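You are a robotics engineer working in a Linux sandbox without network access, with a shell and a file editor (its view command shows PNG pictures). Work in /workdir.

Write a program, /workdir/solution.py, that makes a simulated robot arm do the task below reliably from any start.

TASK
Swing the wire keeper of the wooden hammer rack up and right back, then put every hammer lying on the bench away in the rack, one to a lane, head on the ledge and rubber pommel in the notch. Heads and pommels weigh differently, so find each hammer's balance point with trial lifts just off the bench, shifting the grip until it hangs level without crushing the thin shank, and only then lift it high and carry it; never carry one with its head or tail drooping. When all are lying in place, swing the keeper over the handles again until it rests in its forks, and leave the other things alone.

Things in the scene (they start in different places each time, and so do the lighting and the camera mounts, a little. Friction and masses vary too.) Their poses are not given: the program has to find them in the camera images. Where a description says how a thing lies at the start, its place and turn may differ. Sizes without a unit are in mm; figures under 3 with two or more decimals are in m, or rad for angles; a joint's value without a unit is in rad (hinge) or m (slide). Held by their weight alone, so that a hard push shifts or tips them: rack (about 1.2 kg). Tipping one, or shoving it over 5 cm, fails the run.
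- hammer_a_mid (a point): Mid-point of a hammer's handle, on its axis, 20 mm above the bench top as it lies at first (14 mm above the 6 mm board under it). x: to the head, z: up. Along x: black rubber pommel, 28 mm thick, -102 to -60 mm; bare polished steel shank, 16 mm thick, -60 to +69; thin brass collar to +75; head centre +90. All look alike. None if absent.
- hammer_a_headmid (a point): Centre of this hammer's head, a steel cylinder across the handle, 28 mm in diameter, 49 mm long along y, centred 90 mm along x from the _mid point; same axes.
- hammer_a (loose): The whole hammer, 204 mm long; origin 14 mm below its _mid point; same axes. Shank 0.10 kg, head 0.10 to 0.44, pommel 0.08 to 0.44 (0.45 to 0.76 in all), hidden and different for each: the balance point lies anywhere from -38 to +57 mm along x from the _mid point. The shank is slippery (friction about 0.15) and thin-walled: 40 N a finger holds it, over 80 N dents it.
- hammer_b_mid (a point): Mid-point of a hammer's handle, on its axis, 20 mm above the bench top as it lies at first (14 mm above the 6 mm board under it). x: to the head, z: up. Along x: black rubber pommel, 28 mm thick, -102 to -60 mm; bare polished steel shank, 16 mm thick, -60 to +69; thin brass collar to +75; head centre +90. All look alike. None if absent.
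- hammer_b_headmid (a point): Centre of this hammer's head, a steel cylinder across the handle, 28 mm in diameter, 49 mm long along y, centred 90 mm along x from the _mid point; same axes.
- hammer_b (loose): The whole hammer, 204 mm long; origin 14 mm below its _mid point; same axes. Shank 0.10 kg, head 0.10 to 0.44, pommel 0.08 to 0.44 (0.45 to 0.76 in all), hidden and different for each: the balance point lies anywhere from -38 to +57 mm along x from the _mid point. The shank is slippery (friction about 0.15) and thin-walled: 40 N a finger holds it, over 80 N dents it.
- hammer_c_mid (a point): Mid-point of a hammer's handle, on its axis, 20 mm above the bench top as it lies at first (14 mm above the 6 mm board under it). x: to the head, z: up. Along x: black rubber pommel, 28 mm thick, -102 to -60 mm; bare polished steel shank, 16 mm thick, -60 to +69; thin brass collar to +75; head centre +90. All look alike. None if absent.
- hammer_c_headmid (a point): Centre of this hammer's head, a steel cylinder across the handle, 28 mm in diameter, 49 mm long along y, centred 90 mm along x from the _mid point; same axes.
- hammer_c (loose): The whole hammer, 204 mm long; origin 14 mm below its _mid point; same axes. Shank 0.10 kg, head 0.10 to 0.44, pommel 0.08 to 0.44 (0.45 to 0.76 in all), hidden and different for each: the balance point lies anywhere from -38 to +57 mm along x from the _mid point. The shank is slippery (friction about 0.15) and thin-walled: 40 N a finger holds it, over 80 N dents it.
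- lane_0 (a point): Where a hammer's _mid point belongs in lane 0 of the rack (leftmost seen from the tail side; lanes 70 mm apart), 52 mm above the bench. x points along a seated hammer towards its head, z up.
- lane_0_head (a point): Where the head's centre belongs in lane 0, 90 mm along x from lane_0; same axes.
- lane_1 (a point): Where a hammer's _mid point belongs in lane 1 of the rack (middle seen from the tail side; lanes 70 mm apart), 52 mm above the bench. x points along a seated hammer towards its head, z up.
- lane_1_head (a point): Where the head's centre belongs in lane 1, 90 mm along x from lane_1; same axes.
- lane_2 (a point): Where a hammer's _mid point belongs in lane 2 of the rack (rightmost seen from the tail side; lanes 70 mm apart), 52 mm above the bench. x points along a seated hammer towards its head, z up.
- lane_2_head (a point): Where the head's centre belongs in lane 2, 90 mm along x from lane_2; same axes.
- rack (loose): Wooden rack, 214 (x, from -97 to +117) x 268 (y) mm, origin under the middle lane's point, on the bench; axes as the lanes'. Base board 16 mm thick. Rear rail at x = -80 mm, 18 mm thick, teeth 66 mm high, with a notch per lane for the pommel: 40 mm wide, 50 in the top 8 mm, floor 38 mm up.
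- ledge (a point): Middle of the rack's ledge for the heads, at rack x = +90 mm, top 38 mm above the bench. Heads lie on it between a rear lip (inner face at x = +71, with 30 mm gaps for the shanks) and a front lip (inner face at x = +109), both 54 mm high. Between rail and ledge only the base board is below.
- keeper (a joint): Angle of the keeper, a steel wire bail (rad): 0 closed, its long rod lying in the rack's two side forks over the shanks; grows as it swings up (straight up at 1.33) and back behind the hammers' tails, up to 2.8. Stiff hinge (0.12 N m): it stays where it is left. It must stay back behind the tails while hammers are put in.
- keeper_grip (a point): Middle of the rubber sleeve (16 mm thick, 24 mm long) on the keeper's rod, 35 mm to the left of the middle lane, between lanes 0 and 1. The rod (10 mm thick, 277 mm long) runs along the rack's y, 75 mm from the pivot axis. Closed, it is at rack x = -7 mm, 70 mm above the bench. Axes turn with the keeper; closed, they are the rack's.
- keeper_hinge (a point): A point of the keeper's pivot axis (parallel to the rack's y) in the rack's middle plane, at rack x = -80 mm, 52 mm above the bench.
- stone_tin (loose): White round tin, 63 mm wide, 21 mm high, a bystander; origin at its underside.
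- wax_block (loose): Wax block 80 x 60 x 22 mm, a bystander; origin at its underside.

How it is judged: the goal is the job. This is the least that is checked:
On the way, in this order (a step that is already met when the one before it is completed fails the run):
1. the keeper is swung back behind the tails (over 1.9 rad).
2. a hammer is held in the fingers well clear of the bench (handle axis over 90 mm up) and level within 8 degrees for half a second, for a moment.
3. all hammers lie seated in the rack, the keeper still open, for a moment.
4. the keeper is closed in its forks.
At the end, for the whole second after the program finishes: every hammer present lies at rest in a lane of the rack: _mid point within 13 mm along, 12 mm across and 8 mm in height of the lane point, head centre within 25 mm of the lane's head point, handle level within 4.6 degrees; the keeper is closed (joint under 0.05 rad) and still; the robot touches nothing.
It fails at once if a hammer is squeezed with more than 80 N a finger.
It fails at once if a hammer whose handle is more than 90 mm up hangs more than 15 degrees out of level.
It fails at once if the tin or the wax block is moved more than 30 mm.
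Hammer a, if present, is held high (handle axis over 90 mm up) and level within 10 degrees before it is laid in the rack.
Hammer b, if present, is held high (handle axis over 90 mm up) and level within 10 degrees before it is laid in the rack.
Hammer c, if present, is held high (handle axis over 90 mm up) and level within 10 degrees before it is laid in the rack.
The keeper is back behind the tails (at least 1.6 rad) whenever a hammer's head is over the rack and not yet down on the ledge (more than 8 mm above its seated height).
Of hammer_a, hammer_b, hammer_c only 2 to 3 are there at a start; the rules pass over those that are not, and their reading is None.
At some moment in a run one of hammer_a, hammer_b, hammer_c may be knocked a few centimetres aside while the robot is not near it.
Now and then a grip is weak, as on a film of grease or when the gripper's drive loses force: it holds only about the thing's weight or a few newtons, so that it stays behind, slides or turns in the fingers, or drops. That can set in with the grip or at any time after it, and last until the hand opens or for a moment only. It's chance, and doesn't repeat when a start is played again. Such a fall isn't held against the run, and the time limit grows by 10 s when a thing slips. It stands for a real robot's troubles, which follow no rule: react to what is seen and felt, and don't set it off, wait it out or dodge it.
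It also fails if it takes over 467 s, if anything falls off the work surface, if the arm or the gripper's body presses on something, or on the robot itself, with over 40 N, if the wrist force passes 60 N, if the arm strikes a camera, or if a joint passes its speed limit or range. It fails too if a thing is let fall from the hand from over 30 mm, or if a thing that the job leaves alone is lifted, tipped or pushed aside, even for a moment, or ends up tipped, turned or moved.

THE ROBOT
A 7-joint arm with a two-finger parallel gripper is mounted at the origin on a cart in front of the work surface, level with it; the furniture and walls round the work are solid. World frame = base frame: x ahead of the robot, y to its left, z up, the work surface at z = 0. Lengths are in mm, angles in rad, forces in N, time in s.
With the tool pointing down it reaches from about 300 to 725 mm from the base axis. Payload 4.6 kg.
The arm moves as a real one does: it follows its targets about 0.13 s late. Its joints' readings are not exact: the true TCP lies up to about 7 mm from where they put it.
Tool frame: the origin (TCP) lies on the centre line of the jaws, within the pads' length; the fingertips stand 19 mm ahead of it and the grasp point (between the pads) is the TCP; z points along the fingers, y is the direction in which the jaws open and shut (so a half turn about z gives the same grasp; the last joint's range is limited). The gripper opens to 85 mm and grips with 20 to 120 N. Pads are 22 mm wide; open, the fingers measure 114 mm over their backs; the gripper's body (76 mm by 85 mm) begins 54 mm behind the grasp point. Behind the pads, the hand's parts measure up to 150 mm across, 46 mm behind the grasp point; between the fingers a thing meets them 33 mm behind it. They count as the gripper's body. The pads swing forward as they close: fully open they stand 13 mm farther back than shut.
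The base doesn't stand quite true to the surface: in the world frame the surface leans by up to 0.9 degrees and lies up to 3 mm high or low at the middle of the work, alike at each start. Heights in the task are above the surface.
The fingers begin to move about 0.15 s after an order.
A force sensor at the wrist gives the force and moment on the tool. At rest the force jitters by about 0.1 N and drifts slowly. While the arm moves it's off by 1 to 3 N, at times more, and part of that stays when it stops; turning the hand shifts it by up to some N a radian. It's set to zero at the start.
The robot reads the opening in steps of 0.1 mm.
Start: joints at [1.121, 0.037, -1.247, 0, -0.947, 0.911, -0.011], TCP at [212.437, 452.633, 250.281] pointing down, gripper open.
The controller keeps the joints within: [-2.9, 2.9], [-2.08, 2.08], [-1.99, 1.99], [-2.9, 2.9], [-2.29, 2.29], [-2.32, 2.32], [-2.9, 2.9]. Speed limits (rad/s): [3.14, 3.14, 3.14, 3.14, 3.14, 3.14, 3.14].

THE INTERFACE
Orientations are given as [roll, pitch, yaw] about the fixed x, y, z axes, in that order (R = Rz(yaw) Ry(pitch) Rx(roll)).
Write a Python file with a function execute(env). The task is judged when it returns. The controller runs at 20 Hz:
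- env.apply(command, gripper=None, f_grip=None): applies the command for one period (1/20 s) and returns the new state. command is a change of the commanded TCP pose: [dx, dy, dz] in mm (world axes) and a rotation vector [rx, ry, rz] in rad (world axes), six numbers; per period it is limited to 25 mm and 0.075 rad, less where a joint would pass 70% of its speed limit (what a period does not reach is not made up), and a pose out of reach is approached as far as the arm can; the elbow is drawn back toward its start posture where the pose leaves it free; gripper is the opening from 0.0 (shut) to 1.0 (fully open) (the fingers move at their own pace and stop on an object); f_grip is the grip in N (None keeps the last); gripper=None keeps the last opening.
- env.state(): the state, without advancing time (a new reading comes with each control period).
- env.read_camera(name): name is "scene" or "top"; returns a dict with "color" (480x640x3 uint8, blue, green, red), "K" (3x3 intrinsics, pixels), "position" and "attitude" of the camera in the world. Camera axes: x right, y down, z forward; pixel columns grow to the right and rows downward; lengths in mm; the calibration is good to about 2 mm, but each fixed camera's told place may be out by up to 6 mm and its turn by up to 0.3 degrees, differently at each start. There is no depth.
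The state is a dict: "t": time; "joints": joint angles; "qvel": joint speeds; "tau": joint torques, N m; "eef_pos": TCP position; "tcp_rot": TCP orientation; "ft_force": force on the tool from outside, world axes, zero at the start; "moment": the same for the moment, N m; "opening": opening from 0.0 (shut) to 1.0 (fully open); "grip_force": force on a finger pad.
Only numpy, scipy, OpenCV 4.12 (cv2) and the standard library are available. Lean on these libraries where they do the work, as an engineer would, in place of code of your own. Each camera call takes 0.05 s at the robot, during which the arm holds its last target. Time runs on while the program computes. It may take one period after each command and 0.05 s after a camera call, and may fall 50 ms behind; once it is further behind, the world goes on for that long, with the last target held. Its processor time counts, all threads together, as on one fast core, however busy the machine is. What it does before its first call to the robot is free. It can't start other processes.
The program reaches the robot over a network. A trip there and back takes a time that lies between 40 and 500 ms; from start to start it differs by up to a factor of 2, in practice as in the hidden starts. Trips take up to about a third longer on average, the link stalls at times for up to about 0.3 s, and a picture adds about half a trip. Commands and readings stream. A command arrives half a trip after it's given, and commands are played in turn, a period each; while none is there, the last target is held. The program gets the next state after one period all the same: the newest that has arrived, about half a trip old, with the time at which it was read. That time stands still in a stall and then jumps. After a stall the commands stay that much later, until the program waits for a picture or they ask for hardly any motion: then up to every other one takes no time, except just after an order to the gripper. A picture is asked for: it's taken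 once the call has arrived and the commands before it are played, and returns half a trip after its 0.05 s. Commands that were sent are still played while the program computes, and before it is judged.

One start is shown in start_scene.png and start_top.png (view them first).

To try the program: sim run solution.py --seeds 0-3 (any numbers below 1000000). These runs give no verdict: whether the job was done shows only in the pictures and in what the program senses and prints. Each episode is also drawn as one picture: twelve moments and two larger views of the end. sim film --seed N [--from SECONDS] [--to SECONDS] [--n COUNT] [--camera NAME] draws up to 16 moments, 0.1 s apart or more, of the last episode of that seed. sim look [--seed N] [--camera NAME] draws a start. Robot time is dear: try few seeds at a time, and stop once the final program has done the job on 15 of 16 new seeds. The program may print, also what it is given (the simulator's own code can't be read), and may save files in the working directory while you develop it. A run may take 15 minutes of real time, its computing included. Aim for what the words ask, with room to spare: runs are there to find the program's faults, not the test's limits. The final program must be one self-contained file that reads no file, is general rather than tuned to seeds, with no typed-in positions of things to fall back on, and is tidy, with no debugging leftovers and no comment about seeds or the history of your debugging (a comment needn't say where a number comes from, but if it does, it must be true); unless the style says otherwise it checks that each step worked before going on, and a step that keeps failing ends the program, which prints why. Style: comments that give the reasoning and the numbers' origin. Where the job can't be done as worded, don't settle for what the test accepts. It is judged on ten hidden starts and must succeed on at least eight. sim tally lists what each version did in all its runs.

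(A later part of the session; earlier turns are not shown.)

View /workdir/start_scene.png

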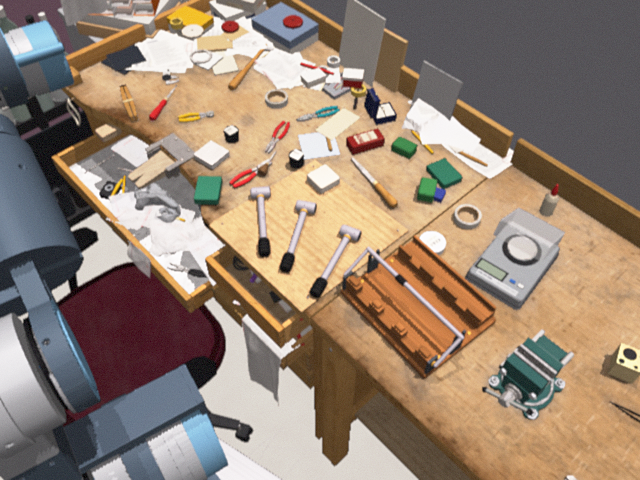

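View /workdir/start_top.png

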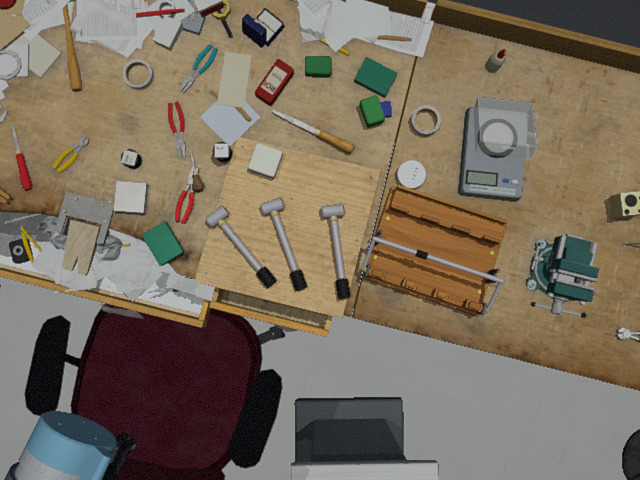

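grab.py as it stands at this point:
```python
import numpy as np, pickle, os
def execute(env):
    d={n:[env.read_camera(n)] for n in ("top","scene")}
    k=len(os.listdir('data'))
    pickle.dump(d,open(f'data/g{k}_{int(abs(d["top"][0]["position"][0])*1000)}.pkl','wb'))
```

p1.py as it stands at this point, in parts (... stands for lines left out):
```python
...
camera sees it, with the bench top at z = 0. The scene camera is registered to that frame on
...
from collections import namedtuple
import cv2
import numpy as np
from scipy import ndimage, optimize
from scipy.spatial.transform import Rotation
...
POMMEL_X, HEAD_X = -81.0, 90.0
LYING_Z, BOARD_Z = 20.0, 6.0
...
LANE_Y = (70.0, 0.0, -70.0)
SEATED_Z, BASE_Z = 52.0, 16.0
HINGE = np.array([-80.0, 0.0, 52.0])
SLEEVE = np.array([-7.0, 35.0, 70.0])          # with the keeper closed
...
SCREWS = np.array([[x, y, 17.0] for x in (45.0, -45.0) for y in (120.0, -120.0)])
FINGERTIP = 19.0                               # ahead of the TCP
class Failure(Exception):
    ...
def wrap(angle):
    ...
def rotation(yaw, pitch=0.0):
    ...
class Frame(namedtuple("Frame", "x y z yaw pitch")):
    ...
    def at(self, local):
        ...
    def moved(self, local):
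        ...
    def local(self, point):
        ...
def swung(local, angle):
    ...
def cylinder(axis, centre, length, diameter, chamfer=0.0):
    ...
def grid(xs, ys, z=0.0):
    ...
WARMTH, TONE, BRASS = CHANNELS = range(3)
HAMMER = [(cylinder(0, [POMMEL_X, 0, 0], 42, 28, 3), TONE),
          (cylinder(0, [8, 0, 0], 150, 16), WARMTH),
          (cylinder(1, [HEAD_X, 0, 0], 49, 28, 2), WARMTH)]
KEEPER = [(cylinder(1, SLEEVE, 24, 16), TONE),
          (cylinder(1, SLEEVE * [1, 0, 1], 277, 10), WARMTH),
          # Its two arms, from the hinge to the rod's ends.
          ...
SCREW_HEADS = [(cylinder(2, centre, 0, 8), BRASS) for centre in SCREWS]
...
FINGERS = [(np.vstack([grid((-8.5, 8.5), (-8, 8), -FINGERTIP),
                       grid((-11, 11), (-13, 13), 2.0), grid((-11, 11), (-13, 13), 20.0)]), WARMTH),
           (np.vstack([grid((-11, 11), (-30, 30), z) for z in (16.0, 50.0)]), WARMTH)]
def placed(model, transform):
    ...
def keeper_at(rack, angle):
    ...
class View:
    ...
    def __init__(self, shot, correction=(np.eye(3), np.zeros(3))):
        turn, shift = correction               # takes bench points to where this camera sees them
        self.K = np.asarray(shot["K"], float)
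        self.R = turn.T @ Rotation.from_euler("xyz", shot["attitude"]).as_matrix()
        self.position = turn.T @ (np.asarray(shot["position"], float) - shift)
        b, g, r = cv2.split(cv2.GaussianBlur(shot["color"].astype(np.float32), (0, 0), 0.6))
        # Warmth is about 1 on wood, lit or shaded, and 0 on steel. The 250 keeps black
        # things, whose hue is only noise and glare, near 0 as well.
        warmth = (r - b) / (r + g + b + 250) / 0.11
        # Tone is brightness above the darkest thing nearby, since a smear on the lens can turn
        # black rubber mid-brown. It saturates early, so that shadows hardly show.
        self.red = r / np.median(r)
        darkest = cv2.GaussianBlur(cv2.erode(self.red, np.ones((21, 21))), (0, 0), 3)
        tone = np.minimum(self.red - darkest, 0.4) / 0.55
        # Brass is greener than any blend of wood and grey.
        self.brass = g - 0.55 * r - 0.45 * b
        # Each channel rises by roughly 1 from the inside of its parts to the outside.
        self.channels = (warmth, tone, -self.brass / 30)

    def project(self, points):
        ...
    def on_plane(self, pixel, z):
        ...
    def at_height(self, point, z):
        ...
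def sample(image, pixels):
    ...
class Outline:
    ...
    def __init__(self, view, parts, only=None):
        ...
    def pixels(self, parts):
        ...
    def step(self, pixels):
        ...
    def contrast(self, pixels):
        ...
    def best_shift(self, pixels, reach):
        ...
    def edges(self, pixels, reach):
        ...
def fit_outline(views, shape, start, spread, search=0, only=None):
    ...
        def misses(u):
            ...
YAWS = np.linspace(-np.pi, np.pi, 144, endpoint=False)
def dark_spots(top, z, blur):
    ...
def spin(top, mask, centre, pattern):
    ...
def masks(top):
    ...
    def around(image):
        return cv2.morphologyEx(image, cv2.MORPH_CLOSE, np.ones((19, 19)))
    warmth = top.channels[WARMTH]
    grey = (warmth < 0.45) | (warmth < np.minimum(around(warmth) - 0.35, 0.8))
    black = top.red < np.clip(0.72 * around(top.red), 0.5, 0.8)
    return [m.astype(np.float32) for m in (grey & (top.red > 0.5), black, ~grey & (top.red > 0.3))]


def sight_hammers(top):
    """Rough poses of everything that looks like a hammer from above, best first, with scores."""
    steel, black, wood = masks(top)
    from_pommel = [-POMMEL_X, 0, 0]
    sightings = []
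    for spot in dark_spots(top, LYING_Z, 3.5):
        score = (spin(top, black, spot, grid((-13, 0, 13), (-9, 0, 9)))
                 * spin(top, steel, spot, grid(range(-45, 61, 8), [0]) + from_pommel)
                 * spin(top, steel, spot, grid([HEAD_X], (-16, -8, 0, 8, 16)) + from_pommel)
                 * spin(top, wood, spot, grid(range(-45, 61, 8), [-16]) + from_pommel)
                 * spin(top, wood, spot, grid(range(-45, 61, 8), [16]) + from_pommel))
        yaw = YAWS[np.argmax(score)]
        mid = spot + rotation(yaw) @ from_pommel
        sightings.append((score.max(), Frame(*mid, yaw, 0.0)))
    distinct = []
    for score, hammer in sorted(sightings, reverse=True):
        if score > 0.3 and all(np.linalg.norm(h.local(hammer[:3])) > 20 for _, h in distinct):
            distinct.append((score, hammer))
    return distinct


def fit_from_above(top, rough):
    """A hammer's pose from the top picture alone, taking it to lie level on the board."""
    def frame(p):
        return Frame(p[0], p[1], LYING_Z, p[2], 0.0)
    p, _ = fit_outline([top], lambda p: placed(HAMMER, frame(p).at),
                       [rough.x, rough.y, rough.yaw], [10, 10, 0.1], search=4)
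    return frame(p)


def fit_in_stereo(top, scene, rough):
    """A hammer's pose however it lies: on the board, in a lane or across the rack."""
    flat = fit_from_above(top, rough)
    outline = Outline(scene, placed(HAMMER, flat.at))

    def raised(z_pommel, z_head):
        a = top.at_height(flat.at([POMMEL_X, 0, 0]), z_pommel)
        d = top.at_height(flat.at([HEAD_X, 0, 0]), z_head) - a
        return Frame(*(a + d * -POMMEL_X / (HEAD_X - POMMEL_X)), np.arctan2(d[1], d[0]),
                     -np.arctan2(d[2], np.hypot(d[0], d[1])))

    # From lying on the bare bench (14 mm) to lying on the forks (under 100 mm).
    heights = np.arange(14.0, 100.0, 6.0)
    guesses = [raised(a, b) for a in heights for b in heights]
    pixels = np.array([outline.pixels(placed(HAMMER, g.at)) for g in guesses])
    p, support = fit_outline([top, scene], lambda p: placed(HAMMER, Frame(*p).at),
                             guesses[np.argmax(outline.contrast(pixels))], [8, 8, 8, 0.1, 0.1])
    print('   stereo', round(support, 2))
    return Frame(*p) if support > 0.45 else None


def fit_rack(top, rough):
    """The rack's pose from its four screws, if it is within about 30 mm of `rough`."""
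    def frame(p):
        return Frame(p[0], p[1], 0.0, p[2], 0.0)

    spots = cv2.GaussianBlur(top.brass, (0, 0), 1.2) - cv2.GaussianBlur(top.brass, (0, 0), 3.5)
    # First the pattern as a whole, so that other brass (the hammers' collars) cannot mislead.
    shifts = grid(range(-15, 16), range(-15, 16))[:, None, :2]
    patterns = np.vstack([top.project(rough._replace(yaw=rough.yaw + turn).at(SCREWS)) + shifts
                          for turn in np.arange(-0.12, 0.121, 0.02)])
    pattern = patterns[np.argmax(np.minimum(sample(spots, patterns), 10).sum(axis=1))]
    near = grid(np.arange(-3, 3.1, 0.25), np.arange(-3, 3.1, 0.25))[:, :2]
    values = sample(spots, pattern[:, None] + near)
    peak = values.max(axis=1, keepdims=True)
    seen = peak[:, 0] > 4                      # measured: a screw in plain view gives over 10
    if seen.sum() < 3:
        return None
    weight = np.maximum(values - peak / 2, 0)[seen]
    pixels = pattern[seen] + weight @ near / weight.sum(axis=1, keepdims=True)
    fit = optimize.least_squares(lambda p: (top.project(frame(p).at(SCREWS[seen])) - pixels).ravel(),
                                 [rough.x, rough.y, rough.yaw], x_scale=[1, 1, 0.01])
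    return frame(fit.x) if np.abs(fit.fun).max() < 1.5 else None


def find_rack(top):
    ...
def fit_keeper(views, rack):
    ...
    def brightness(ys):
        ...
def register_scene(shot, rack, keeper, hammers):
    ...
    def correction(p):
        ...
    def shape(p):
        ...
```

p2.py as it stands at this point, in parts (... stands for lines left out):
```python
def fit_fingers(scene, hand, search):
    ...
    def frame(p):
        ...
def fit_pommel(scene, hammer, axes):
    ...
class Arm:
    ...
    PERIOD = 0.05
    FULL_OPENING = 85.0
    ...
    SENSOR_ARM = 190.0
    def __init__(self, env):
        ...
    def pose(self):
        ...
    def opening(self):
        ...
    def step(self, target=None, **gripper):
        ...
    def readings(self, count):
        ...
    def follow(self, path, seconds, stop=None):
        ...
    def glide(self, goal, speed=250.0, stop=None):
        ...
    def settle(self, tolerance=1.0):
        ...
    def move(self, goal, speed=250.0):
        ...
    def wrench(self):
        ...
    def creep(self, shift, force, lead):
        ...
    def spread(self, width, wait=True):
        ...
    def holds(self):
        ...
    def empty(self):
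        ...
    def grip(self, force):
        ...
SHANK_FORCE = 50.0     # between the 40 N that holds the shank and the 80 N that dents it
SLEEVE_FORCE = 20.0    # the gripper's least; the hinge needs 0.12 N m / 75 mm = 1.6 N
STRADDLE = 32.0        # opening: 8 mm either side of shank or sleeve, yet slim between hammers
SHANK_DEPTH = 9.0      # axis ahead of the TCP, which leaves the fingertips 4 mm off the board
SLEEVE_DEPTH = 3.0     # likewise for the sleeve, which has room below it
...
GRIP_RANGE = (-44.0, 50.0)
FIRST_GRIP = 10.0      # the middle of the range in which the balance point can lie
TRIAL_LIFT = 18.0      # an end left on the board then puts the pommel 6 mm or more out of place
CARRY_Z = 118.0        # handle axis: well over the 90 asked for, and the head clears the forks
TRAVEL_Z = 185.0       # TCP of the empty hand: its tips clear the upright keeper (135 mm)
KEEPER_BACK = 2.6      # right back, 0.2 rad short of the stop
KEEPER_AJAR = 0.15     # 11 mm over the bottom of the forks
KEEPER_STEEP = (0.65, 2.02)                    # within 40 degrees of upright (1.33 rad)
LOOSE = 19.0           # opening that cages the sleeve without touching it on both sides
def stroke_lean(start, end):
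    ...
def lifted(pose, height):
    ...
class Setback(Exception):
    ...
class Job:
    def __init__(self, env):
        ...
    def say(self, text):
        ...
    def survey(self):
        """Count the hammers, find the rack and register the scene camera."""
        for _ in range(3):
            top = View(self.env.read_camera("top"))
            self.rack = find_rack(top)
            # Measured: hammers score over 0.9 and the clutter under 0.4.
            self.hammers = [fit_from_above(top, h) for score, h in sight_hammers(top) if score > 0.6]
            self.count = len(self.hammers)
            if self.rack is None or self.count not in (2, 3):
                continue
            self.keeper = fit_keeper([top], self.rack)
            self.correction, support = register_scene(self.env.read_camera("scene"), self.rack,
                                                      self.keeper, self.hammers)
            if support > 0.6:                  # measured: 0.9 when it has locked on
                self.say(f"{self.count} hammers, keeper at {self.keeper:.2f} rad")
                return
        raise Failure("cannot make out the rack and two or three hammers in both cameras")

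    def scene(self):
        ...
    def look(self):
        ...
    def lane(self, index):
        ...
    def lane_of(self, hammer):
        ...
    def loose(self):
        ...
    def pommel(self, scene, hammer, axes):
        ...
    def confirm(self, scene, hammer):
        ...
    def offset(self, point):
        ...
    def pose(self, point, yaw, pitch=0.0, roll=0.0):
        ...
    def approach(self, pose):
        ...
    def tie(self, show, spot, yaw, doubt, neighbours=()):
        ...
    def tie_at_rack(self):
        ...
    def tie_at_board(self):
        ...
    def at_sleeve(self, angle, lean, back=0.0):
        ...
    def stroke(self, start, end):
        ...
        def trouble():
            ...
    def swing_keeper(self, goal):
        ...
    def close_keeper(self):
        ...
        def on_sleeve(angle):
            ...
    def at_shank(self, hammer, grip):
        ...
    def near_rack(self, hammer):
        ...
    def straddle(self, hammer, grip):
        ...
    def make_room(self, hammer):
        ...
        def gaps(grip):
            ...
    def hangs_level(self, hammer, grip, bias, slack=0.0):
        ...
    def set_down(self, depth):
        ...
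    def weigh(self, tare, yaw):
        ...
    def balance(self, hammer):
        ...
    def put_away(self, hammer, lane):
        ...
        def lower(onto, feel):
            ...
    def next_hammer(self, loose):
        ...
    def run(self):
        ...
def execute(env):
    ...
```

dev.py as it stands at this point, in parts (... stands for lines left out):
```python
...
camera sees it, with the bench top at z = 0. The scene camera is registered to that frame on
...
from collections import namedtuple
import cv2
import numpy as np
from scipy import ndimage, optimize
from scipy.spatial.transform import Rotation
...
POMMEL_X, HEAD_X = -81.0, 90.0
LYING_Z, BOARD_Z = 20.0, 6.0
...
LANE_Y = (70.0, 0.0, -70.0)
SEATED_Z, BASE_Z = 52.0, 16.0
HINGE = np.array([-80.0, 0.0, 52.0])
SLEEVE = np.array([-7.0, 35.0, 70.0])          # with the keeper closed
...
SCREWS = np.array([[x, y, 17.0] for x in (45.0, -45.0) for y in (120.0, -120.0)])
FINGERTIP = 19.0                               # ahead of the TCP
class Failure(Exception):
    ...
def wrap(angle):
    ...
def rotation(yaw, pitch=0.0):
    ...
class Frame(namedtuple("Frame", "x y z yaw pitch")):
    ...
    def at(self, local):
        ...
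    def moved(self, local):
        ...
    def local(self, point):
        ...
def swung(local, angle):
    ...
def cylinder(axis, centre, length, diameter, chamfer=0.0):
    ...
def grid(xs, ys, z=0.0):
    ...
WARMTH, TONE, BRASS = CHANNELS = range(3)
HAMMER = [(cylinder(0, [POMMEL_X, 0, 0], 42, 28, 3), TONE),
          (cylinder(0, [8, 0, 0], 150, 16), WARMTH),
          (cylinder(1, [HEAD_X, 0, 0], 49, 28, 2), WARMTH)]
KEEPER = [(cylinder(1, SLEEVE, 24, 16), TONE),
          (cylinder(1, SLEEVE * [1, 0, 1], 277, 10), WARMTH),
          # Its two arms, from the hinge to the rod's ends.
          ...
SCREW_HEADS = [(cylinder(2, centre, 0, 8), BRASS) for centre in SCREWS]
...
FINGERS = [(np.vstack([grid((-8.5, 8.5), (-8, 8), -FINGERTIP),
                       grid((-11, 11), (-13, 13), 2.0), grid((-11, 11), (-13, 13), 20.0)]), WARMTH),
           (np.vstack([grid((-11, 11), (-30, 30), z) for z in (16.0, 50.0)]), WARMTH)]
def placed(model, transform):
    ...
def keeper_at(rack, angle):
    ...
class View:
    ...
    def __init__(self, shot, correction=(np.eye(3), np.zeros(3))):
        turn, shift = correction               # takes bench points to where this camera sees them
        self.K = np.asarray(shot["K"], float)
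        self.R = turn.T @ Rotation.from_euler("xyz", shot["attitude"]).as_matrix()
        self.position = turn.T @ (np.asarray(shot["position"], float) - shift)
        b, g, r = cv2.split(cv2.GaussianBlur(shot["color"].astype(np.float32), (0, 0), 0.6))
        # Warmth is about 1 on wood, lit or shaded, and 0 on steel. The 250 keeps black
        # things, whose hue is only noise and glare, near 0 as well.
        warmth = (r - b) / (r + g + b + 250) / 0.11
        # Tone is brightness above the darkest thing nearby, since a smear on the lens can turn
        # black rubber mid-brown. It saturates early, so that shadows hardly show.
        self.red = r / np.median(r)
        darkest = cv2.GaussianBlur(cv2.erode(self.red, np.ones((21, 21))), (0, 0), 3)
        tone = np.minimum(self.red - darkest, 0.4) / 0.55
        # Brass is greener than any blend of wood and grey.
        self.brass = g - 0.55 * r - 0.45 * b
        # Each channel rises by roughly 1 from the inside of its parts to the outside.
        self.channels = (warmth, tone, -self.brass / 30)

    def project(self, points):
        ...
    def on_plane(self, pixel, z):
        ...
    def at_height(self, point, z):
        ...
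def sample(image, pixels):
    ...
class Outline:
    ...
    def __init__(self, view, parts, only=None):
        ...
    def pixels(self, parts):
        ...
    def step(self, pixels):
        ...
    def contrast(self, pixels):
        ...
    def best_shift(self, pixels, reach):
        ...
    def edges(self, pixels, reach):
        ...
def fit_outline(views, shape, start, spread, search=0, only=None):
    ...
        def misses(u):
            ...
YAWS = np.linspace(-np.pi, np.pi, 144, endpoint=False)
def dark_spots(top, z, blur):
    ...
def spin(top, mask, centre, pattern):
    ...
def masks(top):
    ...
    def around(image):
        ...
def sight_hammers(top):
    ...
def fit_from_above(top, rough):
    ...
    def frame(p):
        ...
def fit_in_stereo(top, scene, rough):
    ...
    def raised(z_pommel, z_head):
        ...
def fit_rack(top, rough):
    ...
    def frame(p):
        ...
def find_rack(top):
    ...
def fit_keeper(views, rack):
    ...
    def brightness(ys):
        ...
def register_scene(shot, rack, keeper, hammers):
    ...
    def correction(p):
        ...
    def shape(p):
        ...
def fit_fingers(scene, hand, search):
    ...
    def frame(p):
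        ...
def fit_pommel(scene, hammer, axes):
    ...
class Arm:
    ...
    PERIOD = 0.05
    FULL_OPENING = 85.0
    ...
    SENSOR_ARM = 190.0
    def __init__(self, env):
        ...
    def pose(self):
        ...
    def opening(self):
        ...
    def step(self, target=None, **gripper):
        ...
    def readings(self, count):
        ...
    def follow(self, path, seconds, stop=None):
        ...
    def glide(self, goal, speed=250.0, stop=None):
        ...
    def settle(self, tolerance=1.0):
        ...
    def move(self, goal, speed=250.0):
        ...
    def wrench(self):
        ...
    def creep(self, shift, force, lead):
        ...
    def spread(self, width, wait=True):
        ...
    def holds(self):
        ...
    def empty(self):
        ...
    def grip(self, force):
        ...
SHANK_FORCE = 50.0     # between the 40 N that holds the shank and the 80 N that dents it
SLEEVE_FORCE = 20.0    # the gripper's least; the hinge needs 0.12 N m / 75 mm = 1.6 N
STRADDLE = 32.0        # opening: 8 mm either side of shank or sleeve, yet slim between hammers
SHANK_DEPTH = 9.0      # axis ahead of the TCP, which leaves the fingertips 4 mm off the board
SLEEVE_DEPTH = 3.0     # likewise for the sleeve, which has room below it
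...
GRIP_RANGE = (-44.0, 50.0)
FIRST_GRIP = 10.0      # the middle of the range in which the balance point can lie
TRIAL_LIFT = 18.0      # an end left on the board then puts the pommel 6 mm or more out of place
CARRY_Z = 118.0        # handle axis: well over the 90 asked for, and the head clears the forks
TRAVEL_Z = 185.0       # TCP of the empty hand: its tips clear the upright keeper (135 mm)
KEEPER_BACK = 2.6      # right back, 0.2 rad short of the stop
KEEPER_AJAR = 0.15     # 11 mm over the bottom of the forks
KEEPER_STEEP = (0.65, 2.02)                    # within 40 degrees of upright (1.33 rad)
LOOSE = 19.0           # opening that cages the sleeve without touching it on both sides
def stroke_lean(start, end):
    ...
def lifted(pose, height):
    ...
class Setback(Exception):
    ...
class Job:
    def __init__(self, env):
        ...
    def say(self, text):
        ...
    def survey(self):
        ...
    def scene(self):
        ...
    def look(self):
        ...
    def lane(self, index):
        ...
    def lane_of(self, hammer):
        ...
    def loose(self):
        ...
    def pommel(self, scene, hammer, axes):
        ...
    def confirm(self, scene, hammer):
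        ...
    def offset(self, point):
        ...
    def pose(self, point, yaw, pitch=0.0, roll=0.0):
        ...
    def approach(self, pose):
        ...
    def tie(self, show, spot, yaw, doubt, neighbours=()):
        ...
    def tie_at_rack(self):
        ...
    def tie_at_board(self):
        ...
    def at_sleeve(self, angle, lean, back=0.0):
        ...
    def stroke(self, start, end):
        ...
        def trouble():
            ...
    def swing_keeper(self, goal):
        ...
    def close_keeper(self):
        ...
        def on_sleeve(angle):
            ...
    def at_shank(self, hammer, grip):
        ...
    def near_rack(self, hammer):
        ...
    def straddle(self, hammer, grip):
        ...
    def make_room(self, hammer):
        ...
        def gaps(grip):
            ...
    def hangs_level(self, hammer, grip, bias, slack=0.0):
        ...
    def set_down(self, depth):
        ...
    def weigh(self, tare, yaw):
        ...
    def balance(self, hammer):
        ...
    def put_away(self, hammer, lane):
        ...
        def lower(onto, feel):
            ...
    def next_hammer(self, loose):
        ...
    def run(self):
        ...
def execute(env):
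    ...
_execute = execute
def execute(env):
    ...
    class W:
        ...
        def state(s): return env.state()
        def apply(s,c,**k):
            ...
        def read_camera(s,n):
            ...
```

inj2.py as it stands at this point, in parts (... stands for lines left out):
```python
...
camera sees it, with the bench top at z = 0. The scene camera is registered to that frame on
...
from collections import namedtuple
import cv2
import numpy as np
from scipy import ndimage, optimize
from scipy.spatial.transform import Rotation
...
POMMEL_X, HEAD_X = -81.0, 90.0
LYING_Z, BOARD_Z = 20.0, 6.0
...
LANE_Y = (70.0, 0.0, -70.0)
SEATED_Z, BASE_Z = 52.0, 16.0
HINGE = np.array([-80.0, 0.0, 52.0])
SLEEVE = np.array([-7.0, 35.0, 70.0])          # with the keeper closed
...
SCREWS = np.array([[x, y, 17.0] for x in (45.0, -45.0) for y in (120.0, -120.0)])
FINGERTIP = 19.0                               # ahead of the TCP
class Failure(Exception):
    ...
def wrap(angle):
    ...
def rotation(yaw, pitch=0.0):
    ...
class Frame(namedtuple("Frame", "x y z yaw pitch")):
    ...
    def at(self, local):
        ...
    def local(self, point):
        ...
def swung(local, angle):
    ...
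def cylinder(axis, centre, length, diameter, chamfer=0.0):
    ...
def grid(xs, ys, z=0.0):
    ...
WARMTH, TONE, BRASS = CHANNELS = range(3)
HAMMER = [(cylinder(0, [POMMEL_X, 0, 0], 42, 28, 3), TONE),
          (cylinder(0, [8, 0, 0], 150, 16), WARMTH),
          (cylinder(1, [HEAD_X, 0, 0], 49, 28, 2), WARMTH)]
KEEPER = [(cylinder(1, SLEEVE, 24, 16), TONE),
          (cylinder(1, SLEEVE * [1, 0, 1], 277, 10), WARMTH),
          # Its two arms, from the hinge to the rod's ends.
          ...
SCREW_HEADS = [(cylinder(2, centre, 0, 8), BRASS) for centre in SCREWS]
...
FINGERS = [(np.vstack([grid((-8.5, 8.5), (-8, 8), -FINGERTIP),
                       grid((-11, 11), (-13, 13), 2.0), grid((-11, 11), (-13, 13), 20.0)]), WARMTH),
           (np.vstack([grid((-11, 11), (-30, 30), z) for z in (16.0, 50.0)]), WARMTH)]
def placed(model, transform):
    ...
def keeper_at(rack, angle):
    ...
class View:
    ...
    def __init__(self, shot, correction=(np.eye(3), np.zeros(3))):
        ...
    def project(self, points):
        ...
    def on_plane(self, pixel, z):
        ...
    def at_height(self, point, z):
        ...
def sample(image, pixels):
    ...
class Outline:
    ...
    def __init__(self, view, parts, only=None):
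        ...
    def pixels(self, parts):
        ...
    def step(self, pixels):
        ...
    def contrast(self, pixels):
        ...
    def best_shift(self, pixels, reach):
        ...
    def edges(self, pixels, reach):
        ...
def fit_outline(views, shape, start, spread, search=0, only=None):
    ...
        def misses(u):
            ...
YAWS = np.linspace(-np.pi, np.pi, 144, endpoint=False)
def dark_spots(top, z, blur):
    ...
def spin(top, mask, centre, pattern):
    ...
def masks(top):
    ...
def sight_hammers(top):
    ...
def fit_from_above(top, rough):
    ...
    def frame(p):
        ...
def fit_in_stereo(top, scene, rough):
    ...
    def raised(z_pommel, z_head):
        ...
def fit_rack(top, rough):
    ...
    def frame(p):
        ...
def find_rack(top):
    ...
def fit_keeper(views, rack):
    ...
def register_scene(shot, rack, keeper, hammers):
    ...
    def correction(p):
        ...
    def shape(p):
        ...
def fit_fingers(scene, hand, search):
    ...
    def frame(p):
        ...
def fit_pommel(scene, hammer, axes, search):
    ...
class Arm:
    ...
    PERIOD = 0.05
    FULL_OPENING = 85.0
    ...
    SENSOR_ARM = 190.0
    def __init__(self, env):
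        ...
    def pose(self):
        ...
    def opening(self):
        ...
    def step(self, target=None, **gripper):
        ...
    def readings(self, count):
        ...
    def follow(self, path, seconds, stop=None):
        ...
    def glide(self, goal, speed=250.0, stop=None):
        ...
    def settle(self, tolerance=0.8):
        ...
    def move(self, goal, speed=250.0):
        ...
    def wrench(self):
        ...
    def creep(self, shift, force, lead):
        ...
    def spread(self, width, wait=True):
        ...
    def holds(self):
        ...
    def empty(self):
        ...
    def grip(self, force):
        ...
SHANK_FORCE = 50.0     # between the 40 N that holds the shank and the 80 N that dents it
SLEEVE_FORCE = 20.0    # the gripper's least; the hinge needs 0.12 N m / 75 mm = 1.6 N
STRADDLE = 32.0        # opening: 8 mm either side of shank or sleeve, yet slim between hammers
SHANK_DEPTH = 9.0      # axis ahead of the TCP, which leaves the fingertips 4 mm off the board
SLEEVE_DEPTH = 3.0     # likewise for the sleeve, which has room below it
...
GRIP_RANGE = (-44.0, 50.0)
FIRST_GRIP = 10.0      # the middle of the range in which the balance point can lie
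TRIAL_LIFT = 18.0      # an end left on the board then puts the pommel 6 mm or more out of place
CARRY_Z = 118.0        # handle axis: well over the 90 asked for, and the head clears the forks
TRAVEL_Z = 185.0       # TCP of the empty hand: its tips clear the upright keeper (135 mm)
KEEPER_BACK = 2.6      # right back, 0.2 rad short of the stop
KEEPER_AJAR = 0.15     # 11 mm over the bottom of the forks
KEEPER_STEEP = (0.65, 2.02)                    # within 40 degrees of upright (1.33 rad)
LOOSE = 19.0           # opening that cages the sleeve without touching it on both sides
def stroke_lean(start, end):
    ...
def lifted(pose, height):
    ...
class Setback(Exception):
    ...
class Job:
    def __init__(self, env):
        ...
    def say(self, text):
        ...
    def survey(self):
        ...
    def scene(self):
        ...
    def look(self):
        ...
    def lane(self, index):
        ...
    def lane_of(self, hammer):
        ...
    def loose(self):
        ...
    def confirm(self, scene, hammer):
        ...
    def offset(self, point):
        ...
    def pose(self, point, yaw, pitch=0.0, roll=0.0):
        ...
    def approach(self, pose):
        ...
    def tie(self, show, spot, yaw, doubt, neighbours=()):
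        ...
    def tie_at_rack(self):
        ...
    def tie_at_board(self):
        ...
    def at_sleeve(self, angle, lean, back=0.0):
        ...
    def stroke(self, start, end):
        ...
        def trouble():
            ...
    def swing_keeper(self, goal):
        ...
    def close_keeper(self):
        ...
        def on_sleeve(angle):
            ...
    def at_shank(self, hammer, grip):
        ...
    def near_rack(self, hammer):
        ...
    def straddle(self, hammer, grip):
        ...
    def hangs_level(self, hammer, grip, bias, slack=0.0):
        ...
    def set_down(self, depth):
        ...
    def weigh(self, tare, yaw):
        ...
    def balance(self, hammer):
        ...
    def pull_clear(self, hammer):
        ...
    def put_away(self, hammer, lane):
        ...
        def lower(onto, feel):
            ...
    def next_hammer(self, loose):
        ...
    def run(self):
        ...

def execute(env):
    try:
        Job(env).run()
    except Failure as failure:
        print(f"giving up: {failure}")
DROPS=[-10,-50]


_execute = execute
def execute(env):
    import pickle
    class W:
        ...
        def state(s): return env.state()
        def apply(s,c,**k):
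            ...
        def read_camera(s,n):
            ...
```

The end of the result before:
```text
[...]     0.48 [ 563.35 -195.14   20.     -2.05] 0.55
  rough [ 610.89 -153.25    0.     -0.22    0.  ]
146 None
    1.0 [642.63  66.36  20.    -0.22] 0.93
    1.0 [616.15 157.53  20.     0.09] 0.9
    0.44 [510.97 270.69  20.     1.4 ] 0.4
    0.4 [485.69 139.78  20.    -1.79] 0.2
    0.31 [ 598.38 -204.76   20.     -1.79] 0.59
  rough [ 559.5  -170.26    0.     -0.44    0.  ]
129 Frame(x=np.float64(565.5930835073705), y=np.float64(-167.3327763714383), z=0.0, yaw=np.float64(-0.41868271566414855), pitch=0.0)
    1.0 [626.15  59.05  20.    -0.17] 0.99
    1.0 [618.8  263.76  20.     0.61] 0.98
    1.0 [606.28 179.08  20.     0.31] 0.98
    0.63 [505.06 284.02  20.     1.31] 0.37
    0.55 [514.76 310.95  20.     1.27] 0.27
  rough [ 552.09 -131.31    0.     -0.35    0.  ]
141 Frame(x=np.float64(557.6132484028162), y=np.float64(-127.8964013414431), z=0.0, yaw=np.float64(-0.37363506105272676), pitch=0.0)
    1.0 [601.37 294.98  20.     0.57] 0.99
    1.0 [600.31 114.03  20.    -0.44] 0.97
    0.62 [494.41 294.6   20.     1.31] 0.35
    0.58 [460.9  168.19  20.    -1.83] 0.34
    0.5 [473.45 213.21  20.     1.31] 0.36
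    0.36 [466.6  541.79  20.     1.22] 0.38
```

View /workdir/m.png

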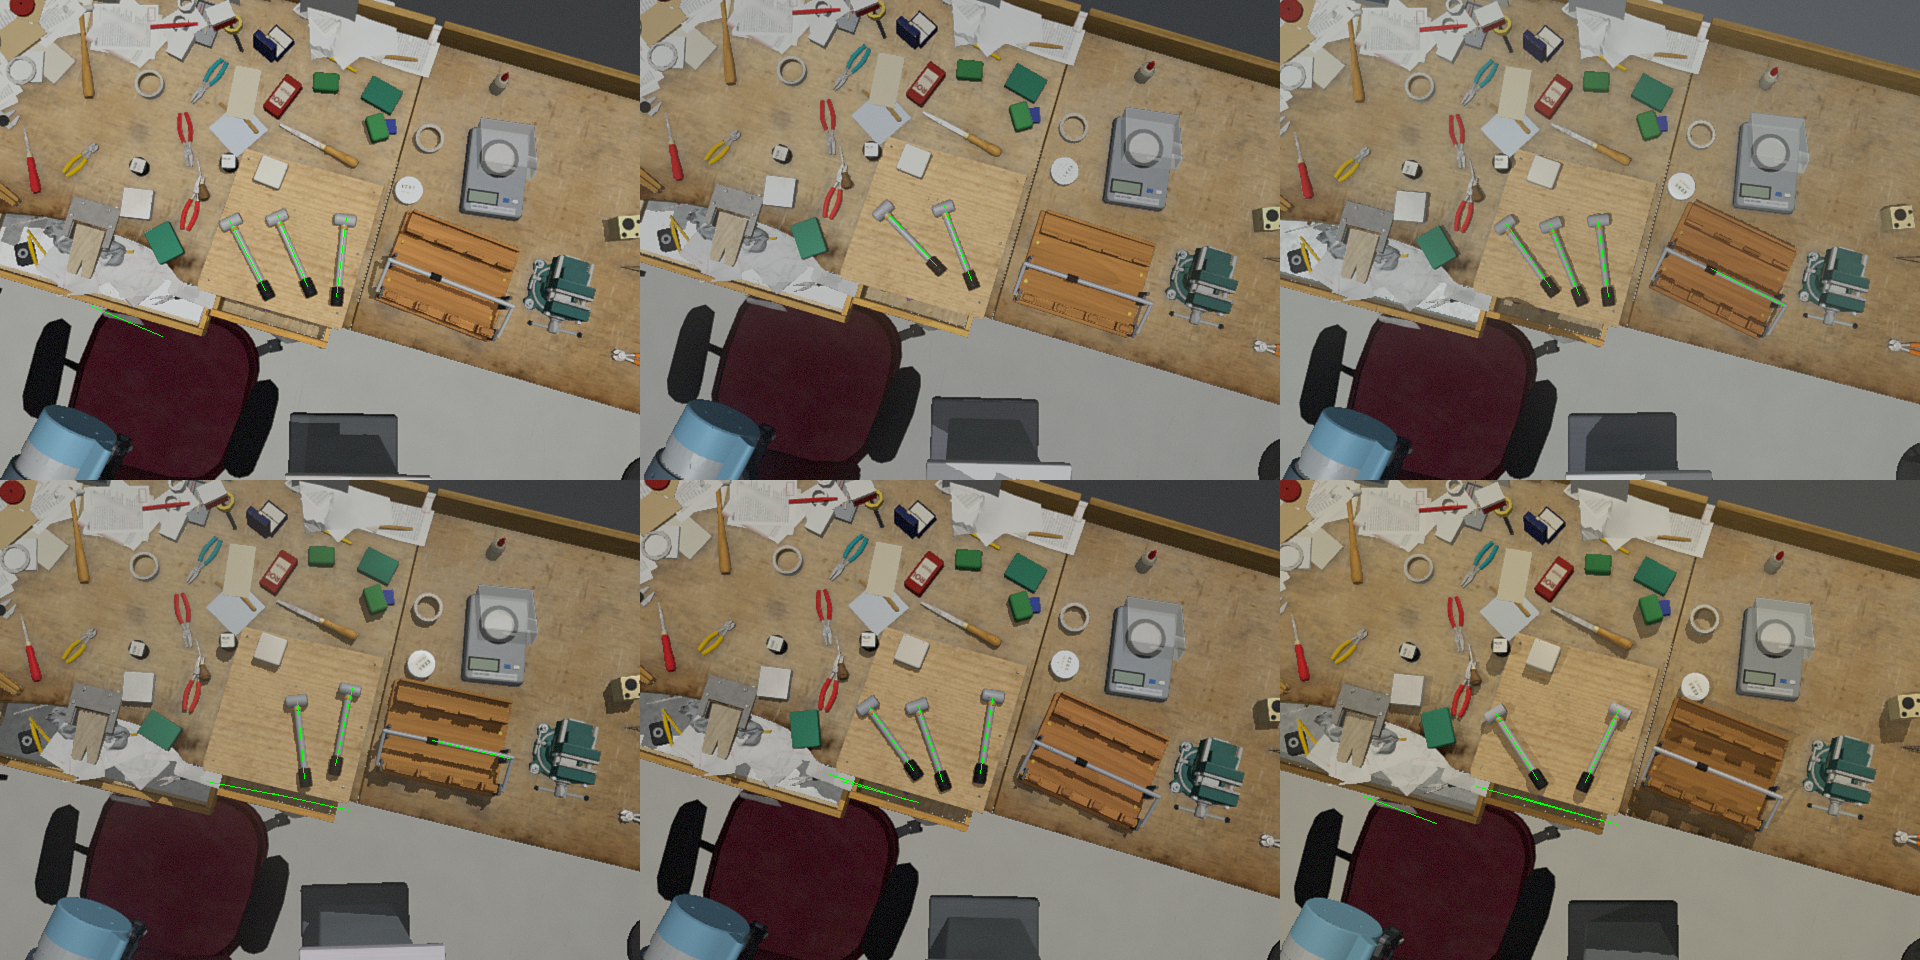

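```bash
cd /workdir; python3 - <<'E'
def sub(s,a,b):
    assert s.count(a)==1,a
    return s.replace(a,b)
s=open('p1.py').read()
a=s.index("def fit_from_above");b=s.index("def fit_in_stereo")
s=s[:a]+s[b:]
s=sub(s,'''def sight_hammers(top):
    """Rough poses of everything that looks like a hammer from above, best first, with scores."""
''','''def fit_from_above(top, rough):
    """A hammer's pose from the top picture alone, taking it to lie level on the board."""
    def frame(p):
        return Frame(p[0], p[1], LYING_Z, p[2], 0.0)
    p, support = fit_outline([top], lambda p: placed(HAMMER, frame(p).at),
                             [rough.x, rough.y, rough.yaw], [10, 10, 0.1], search=4)
    return frame(p), support


def sight_hammers(top):
    """Everything that looks like a hammer from above, as (score, pose), best first.

    Each dark spot is tried as a pommel, with a steel shank between wood and a head in any
    direction from it. Measured: hammers on the board score over 0.8 and the clutter under 0.3.
    """
''')
a=s.index("    distinct = []");b=s.index("def fit_in_stereo")
s=s[:a]+'''    tried, fitted = [], []
    for score, rough in sorted(sightings, reverse=True):
        if score > 0.3 and all(np.linalg.norm(h.local(rough[:3])) > 20 for h in tried):
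            hammer, support = fit_from_above(top, rough)
            tried.append(rough)
            fitted.append((score * support, hammer))
    return sorted(fitted, reverse=True)


'''+s[b:]
s=sub(s,'''def fit_in_stereo(top, scene, rough):
    """A hammer's pose however it lies: on the board, in a lane or across the rack."""
    flat = fit_from_above(top, rough)
''','''def fit_in_stereo(top, scene, flat):
    """A hammer's pose however it lies (on the board, in a lane or across the rack), starting
    from the pose that the top camera gave it."""
''')
open('p1.py','w').write(s)
s=open('p2.py').read()
s=sub(s,'''            # Measured: hammers score over 0.9 and the clutter under 0.4.
            self.hammers = [fit_from_above(top, h) for score, h in sight_hammers(top) if score > 0.6]
''','''            self.hammers = [hammer for score, hammer in sight_hammers(top) if score > 0.55]
''')
open('p2.py','w').write(s)
E
cat p1.py p2.py hook.py > dev.py; mkdir -p old; mv data/g* old/; for s in 101 113 121 146; do sim run grab.py --seeds $s >/dev/null; done
sed 's/^    seen = peak.*/&\n    print(peak.ravel())/; s/^    return frame(fit.x) if/    print(np.abs(fit.fun).max())\n&/' dev.py > dev2.py
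cat > t11.py <<'E'
from dev2 import *
import glob,pickle
for f in sorted(glob.glob('data/g*')):
    d=pickle.load(open(f,'rb'));top=View(d['top'][0]);print(f,top.position,[round(float(s),2) for s,_ in sight_hammers(top)]);r=find_rack(top);print(r is not None)
    if r: print(register_scene(d['scene'][0],r,fit_keeper([top],r),[h for s,h in sight_hammers(top) if s>.55])[1])
ref=d['top'][0];a=[];b=[]
for f in sorted(glob.glob('looks/*')):
    S=[s for s,_ in sight_hammers(View(dict(ref,color=cv2.imread(f))))];a+=[s for s in S if s>.55];b+=[s for s in S if s<=.55]
print(min(a),max(b))
E
python3 t11.py
```

```text
data/g15_478525.pkl [ 478.52518788   95.33883884 1418.05034203] [0.98, 0.97, 0.97]
[13.038495 13.229955 13.442017 12.832375]
0.3051732315744857
True
0.9220588235294118
data/g16_508495.pkl [ 508.49560394   94.82094815 1420.06113342] [0.98, 0.97]
[21.449503 14.706762 22.407734 16.857086]
0.32316497150151235
True
0.8946428571428572
data/g17_463532.pkl [ 463.532231     97.0460147  1420.39558392] [0.98, 0.97, 0.96, 0.21]
[ 9.936275  9.213916 10.127837  9.872274]
0.22367015517255595
True
0.9122807017543859
data/g18_496712.pkl [ 496.71268555  102.43868066 1423.63286528] [0.98, 0.97, 0.11, 0.11]
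[ 5.6567764 11.818494   4.649932   5.443321 ]
0.2518563957106039
True
0.8977469670710572
0.8662420382165605 0.3139718842206511
```

```bash
cd /workdir; cat > t12.py <<'E'
import dev,glob,pickle
from dev import *
np.set_printoptions(precision=1,suppress=True,linewidth=200)
ref=pickle.load(open('old/g0_498377.pkl','rb'))['top'][0]
src=open('dev.py').read().replace("    seen = peak","    OUT.append((peak.ravel(),sample(spots,pattern.mean(0)+grid(range(-40,40),range(-14,-4))[:,:2]).std()))\n    seen = peak")
for name,rep in (('raw','g - 0.55 * r - 0.45 * b'),('norm','(g - 0.55 * r - 0.45 * b) / (self.red + 0.1)'),('n2','(g - 0.62 * r - 0.1 * b) / (self.red + 0.1)')):
    g={'OUT':[]};exec(src.replace('g - 0.55 * r - 0.45 * b',rep),g);ok=0
    for f in sorted(glob.glob('looks/*')):
        for z in (1405,):
            ok+=g['find_rack'](g['View'](dict(ref,position=np.r_[ref['position'][:2],z],color=cv2.imread(f)))) is not None
    P=np.array([np.sort(p) for p,_ in g['OUT']]);N=np.array([n for _,n in g['OUT']])
    print(name,ok,np.sort(P[:,1])[:8],np.sort(P[:,0])[:6],np.median(P),'noise',np.median(N),N.max())
E
python3 t12.py
```

```text
raw 49 [ 4.9  6.7  7.8  8.7  8.9 10.  10.2 10.2] [4.5 6.7 6.7 7.  7.4 7.6] 13.248144 noise 0.47428757 1.5567358
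norm 49 [6.3 7.8 8.  8.4 8.5 8.7 8.9 9. ] [5.6 7.2 7.6 7.8 7.9 8. ] 10.606333 noise 0.53296804 1.5095052
n2 47 [2.7 3.7 4.4 4.5 5.  5.6 6.2 6.9] [0.5 0.5 0.7 0.7 0.7 1.2] 9.833343 noise 3.7266128 6.589301
```

```bash
cd /workdir; python3 - <<'E'
def sub(s,a,b):
    assert s.count(a)==1,a
    return s.replace(a,b)
s=open('p1.py').read()
s=sub(s,'''        # Brass is greener than any blend of wood and grey.
        self.brass = g - 0.55 * r - 0.45 * b''','''        # Brass is greener than any blend of wood and grey; scaled to show in the shade too.
        self.brass = (g - 0.55 * r - 0.45 * b) / (self.red + 0.1)''')
s=sub(s,"peak[:, 0] > 4                      # measured: a screw in plain view gives over 10","peak[:, 0] > 3                      # measured: screws give 5 or more, noise about 0.5")
open('p1.py','w').write(s)
E
cat p1.py p2.py hook.py > dev.py; python3 - <<'E'
from dev import *
import glob,pickle
ref=pickle.load(open('old/g0_498377.pkl','rb'))['top'][0]
for f in sorted(glob.glob('looks/*')):
    t=lambda z:find_rack(View(dict(ref,position=np.r_[ref['position'][:2],z],color=cv2.imread(f)))) is not None
    if not t(1405): print(f,t(1380),t(1425))
E
(cat p1.py p2.py; echo "DROPS=[-10,-50]"; cat hook2.py) > inj2.py;(cat p1.py p2.py; echo "DROPS=[-45]"; cat hook2.py) > inj.py;  sim run inj2.py --seeds 14-15 > log3.txt; sim run inj.py --seeds 12 >> log3.txt; grep -v "load\|stroke\|rack moved\|fingers 0\|stereo" log3.txt
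```

```text
looks/t121.png False True
seed 14: ran (328.99 s, 3.92 s of it while the program computed)
  peaks (forces smoothed over 0.04 s; joint_speed as a share of its limit): {'wrist_N': 27.78, 'joint_speed': 0.46}
  printed:
       0.0 s  2 hammers, keeper at 0.23 rad
      14.9 s  arm tied to the cameras, offset [ 4.7 -7.1  2.4] mm
      41.9 s  keeper swung to 2.60 rad
       hammer in rack [-35.1 256.7  19.6] 0.074 -0.003 None
       hammer in rack [-99.4 473.5  20.1] 0.863 -0.001 None
       keeper 2.601
       pommel (0, 1) [-0.1 -0.1] 1.0
       pommel (0, 1) [-0.   0.2] 1.0
       fingers 1.0
      58.1 s  arm tied to the cameras, offset [ 4.9 -5.1  4. ] mm
       pommel (0, 1) [-0.6  0.8] 1.0
       pommel (0, 1) [-0.5  0.8] 1.0
       pommel (1, 2) [-3.7 -8.4] 1.0
      73.2 s  trial at +10 mm: 6.6 N acting -27.7 mm from the grip, not level
       down 18.000000000000007 16.4921693079393
       pommel (0, 1) [ 0.4 -0.1] 1.0
       pommel (1, 2) [-0.1 -1.2] 1.0
      84.9 s  trial at -25 mm: 6.8 N acting -8.2 mm from the grip, level
       down 18.0 None
       pommel (0, 1) [-0.5 -0.2] 1.0
       pommel (1, 2) [-0.2 -1. ] 1.0
      95.9 s  trial at -33 mm: 6.9 N acting -0.2 mm from the grip, level
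       pommel (1, 2) [-0.8  5. ] 1.0
    INJECT 98.7917
     100.5 s  setback: the hammer fell on the way
       hammer in rack [-99.3 473.4  20.1] 0.863 -0.001 None
       hammer in rack [-23.1 163.8  13.6] 0.039 -0.015 None
       keeper 2.601
       pommel (0, 1) [-0.8 -0.6] 0.62
       pommel (0, 1) [-0.7 -0.9] 0.4
     127.1 s  setback: cannot see the pommel of the gripped hammer
       hammer in rack [-99.  474.1  20.1] 0.862 -0.002 None
       hammer in rack [-22.7 163.6  13.7] 0.041 -0.013 None
       keeper 2.6
       pommel (0, 1) [-0.4 -0.5] 0.62
       pommel (0, 1) [-0.4 -0.5] 0.62
       pommel (1, 2) [-0.9 -4.3] 0.57
     157.8 s  trial at -33 mm: 6.8 N acting +0.7 mm from the grip, not level
       down 14.260759427322576 None
       pommel (0, 1) [-0.6 -0.7] 0.62
       pommel (1, 2) [-0.4  1.3] 0.64
     180.2 s  trial at -32 mm: 10.0 N acting -2.2 mm from the grip, level
       pommel (1, 2) [-0.4  4.6] 0.95
    INJECT 182.7833
     184.3 s  setback: the hammer fell on the way
       hammer in rack [-96.6 474.7  20.2] 0.858 -0.001 None
       hammer in rack [-13.2  69.   55.9] 0.069 -0.076 None
       keeper 2.602
       pommel (0, 1) [-1.1  0.2] 0.93
       pommel (0, 1) [-0.9  0.5] 0.91
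       pommel (1, 2) [0.3 0.7] 1.0
     213.5 s  trial at -35 mm: 7.1 N acting +0.5 mm from the grip, level
       pommel (1, 2) [-0.4  3.3] 1.0
       pommel (1, 2) [-0.3  2.9] 0.89
       down 26.0 17.960526769347666
     224.7 s  hammer laid in lane 0
       hammer in rack [-96.5 474.7  20.2] 0.858 -0.001 None
       hammer in rack [-1.5 77.  55. ] 0.017 -0.042 0
       keeper 2.601
       pommel (0, 1) [-0.1  1.1] 0.97
       pommel (0, 1) [0.1 1.1] 0.97
       pommel (1, 2) [-0.4  0.6] 1.0
     246.9 s  trial at +10 mm: 6.9 N acting +7.0 mm from the grip, level
       down 17.999999999999993 None
       pommel (0, 1) [-0.1  0.9] 1.0
       pommel (1, 2) [-0.3  0.1] 1.0
     258.2 s  trial at +17 mm: 7.0 N acting +0.2 mm from the grip, level
       pommel (1, 2) [-0.9  1.4] 0.98
       pommel (1, 2) [-0.6 -0.1] 1.0
       down 26.0 20.207383261636743
     273.0 s  hammer laid in lane 1
       hammer in rack [-1.4 -0.4 51.7] -0.0 -0.02 1
       hammer in rack [-1.5 77.  54.9] 0.017 -0.04 0
       keeper 2.601
     307.5 s  keeper swung to 0.15 rad
       home -1.4296882746976536
     321.2 s  keeper pressed into its forks
       hammer in rack [-1.5 -0.4 51.8] 0.001 -0.02 1
       hammer in rack [-1.6 77.  55.1] 0.018 -0.038 0
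       keeper 0.001
     325.5 s  done: all hammers seated, keeper closed
    data/r474569.pkl
seed 15: stopped at 131.33 s: the force at the wrist passed 60 N (131.33 s, 1.24 s of it while the program computed)
  peaks (forces smoothed over 0.04 s; joint_speed as a share of its limit): {'wrist_N': 68.88, 'joint_speed': 0.43}
  printed:
       0.0 s  2 hammers, keeper at 0.27 rad
       fingers 1.0
      14.8 s  arm tied to the cameras, offset [ 5.7 -4.6  2.3] mm
      41.6 s  keeper swung to 2.60 rad
       hammer in rack [-19.7 327.   19.8] 0.482 -0.003 None
       hammer in rack [-54.8 236.6  20.3] 0.283 -0.005 None
       keeper 2.59
       pommel (0, 1) [-0.2  0.1] 0.93
       pommel (0, 1) [0.4 0.1] 1.0
      57.4 s  arm tied to the cameras, offset [ 2.7 -3.1  3.9] mm
       pommel (0, 1) [-0.3  0.4] 0.98
       pommel (0, 1) [-0.2 -1.1] 1.0
       pommel (1, 2) [ 1.3 14.6] 0.85
      72.1 s  trial at +10 mm: 5.3 N acting +25.1 mm from the grip, not level
       down 17.999999999999993 16.578459432273867
       pommel (0, 1) [-2.2 -1. ] 0.93
       pommel (1, 2) [0.3 0.1] 1.0
      83.4 s  trial at +43 mm: 5.7 N acting +4.9 mm from the grip, level
       down 18.0 None
       pommel (0, 1) [-0.4 -0.9] 0.93
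       pommel (1, 2) [  0.  -18.1] 0.93
      94.2 s  setback: the hammer slipped out in a trial lift
       hammer in rack [-19.7 327.   19.7] 0.482 -0.004 None
       hammer in rack [-56.6 235.   20.2] 0.286 -0.005 None
       keeper 2.589
       pommel (0, 1) [-0.2  0.3] 0.93
       pommel (0, 1) [ 0.1 -0.7] 1.0
       pommel (1, 2) [0.1 0.1] 1.0
     116.5 s  trial at +48 mm: 5.8 N acting -0.2 mm from the grip, level
       pommel (1, 2) [-0.1  2.3] 0.74
    INJECT 119.4417
     121.0 s  setback: the hammer fell on the way
       hammer in rack [-19.5 327.1  19.8] 0.481 -0.003 None
       hammer in rack [-44.3 157.8  16.6] -0.054 -0.038 None
       keeper 2.603
    data/r478339.pkl
seed 14 drawn, picture: /workdir/pics/film_32_14.png
seed 15 drawn, picture: /workdir/pics/film_32_15.png
2 run
seed 12: ran (361.54 s, 5.34 s of it while the program computed)
  peaks (forces smoothed over 0.04 s; joint_speed as a share of its limit): {'wrist_N': 27.6, 'joint_speed': 0.42}
  printed:
       0.0 s  2 hammers, keeper at 0.31 rad
       fingers 1.0
      17.3 s  arm tied to the cameras, offset [ 4.6 -6.   1.8] mm
      48.1 s  keeper swung to 2.60 rad
       hammer in rack [-39.5 442.   20.2] 0.956 -0.002 None
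       hammer in rack [ 29.7 332.2  20.5] 0.718 -0.004 None
       keeper 2.59
       pommel (0, 1) [ 0.2 -0. ] 0.97
       pommel (0, 1) [ 0.4 -0.1] 1.0
       fingers 1.0
      67.2 s  arm tied to the cameras, offset [ 2.1 -2.8  4.8] mm
       pommel (0, 1) [0.3 0.2] 1.0
       pommel (0, 1) [ 0.3 -0.9] 1.0
       pommel (1, 2) [ 0.9 16.3] 0.87
      85.4 s  trial at +10 mm: 6.9 N acting +25.1 mm from the grip, not level
       down 18.0 16.3601793974654
       pommel (0, 1) [-1.7  0. ] 1.0
       pommel (1, 2) [ 0.3 -0.6] 1.0
      99.4 s  trial at +43 mm: 6.7 N acting -2.2 mm from the grip, level
       pommel (1, 2) [-0.2  1. ] 0.93
    INJECT 103.5
     105.4 s  setback: the hammer fell on the way
       hammer in rack [-41.9 441.5  20.2] 0.96 -0.003 None
       hammer in rack [ 14.  107.   26.1] 0.943 0.114 None
       keeper 2.6
       pommel (0, 1) [0.  0.1] 1.0
       down 40.0 0.2447399995814834
     173.7 s  setback: something was in the way of the balance point
       hammer in rack [-41.9 441.5  20.1] 0.96 -0.003 None
       hammer in rack [17.1 84.5 25.5] 0.913 0.133 None
       keeper 0.587
     195.7 s  setback: the sleeve is not between the fingers
       hammer in rack [-41.9 441.5  20.2] 0.96 -0.002 None
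       hammer in rack [17.2 84.5 25.3] 0.913 0.132 None
       keeper 0.649
     224.8 s  setback: the sleeve is not between the fingers
       hammer in rack [-41.9 441.5  20.2] 0.96 -0.004 None
       hammer in rack [17.2 84.5 25.4] 0.913 0.132 None
       keeper 0.58
     246.3 s  setback: the sleeve is not between the fingers
       hammer in rack [-41.9 441.4  20.2] 0.96 -0.003 None
       hammer in rack [17.1 84.4 25.3] 0.913 0.131 None
       keeper 0.59
     267.8 s  setback: the sleeve is not between the fingers
       hammer in rack [-41.9 441.5  20.1] 0.96 -0.003 None
       hammer in rack [17.2 84.5 25.4] 0.913 0.133 None
       keeper 0.588
     289.2 s  setback: the sleeve is not between the fingers
       hammer in rack [-41.9 441.5  20. ] 0.96 -0.003 None
       hammer in rack [17.1 84.4 25.4] 0.913 0.131 None
       keeper 0.597
     310.5 s  setback: the sleeve is not between the fingers
       hammer in rack [-41.9 441.5  20.1] 0.96 -0.003 None
       hammer in rack [17.2 84.5 25.2] 0.913 0.132 None
       keeper 0.581
     331.5 s  setback: the sleeve is not between the fingers
       hammer in rack [-41.9 441.5  20.1] 0.96 -0.004 None
       hammer in rack [17.1 84.5 25.4] 0.912 0.132 None
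       keeper 0.528
     353.4 s  setback: the sleeve is not between the fingers
       hammer in rack [-41.9 441.5  20. ] 0.96 -0.003 None
       hammer in rack [17.2 84.5 25.3] 0.913 0.132 None
       keeper 0.597
    giving up: the job is still not done after 11 rounds
    data/r479124.pkl
seed 12 drawn, picture: /workdir/pics/film_33_12.png
1 run
```

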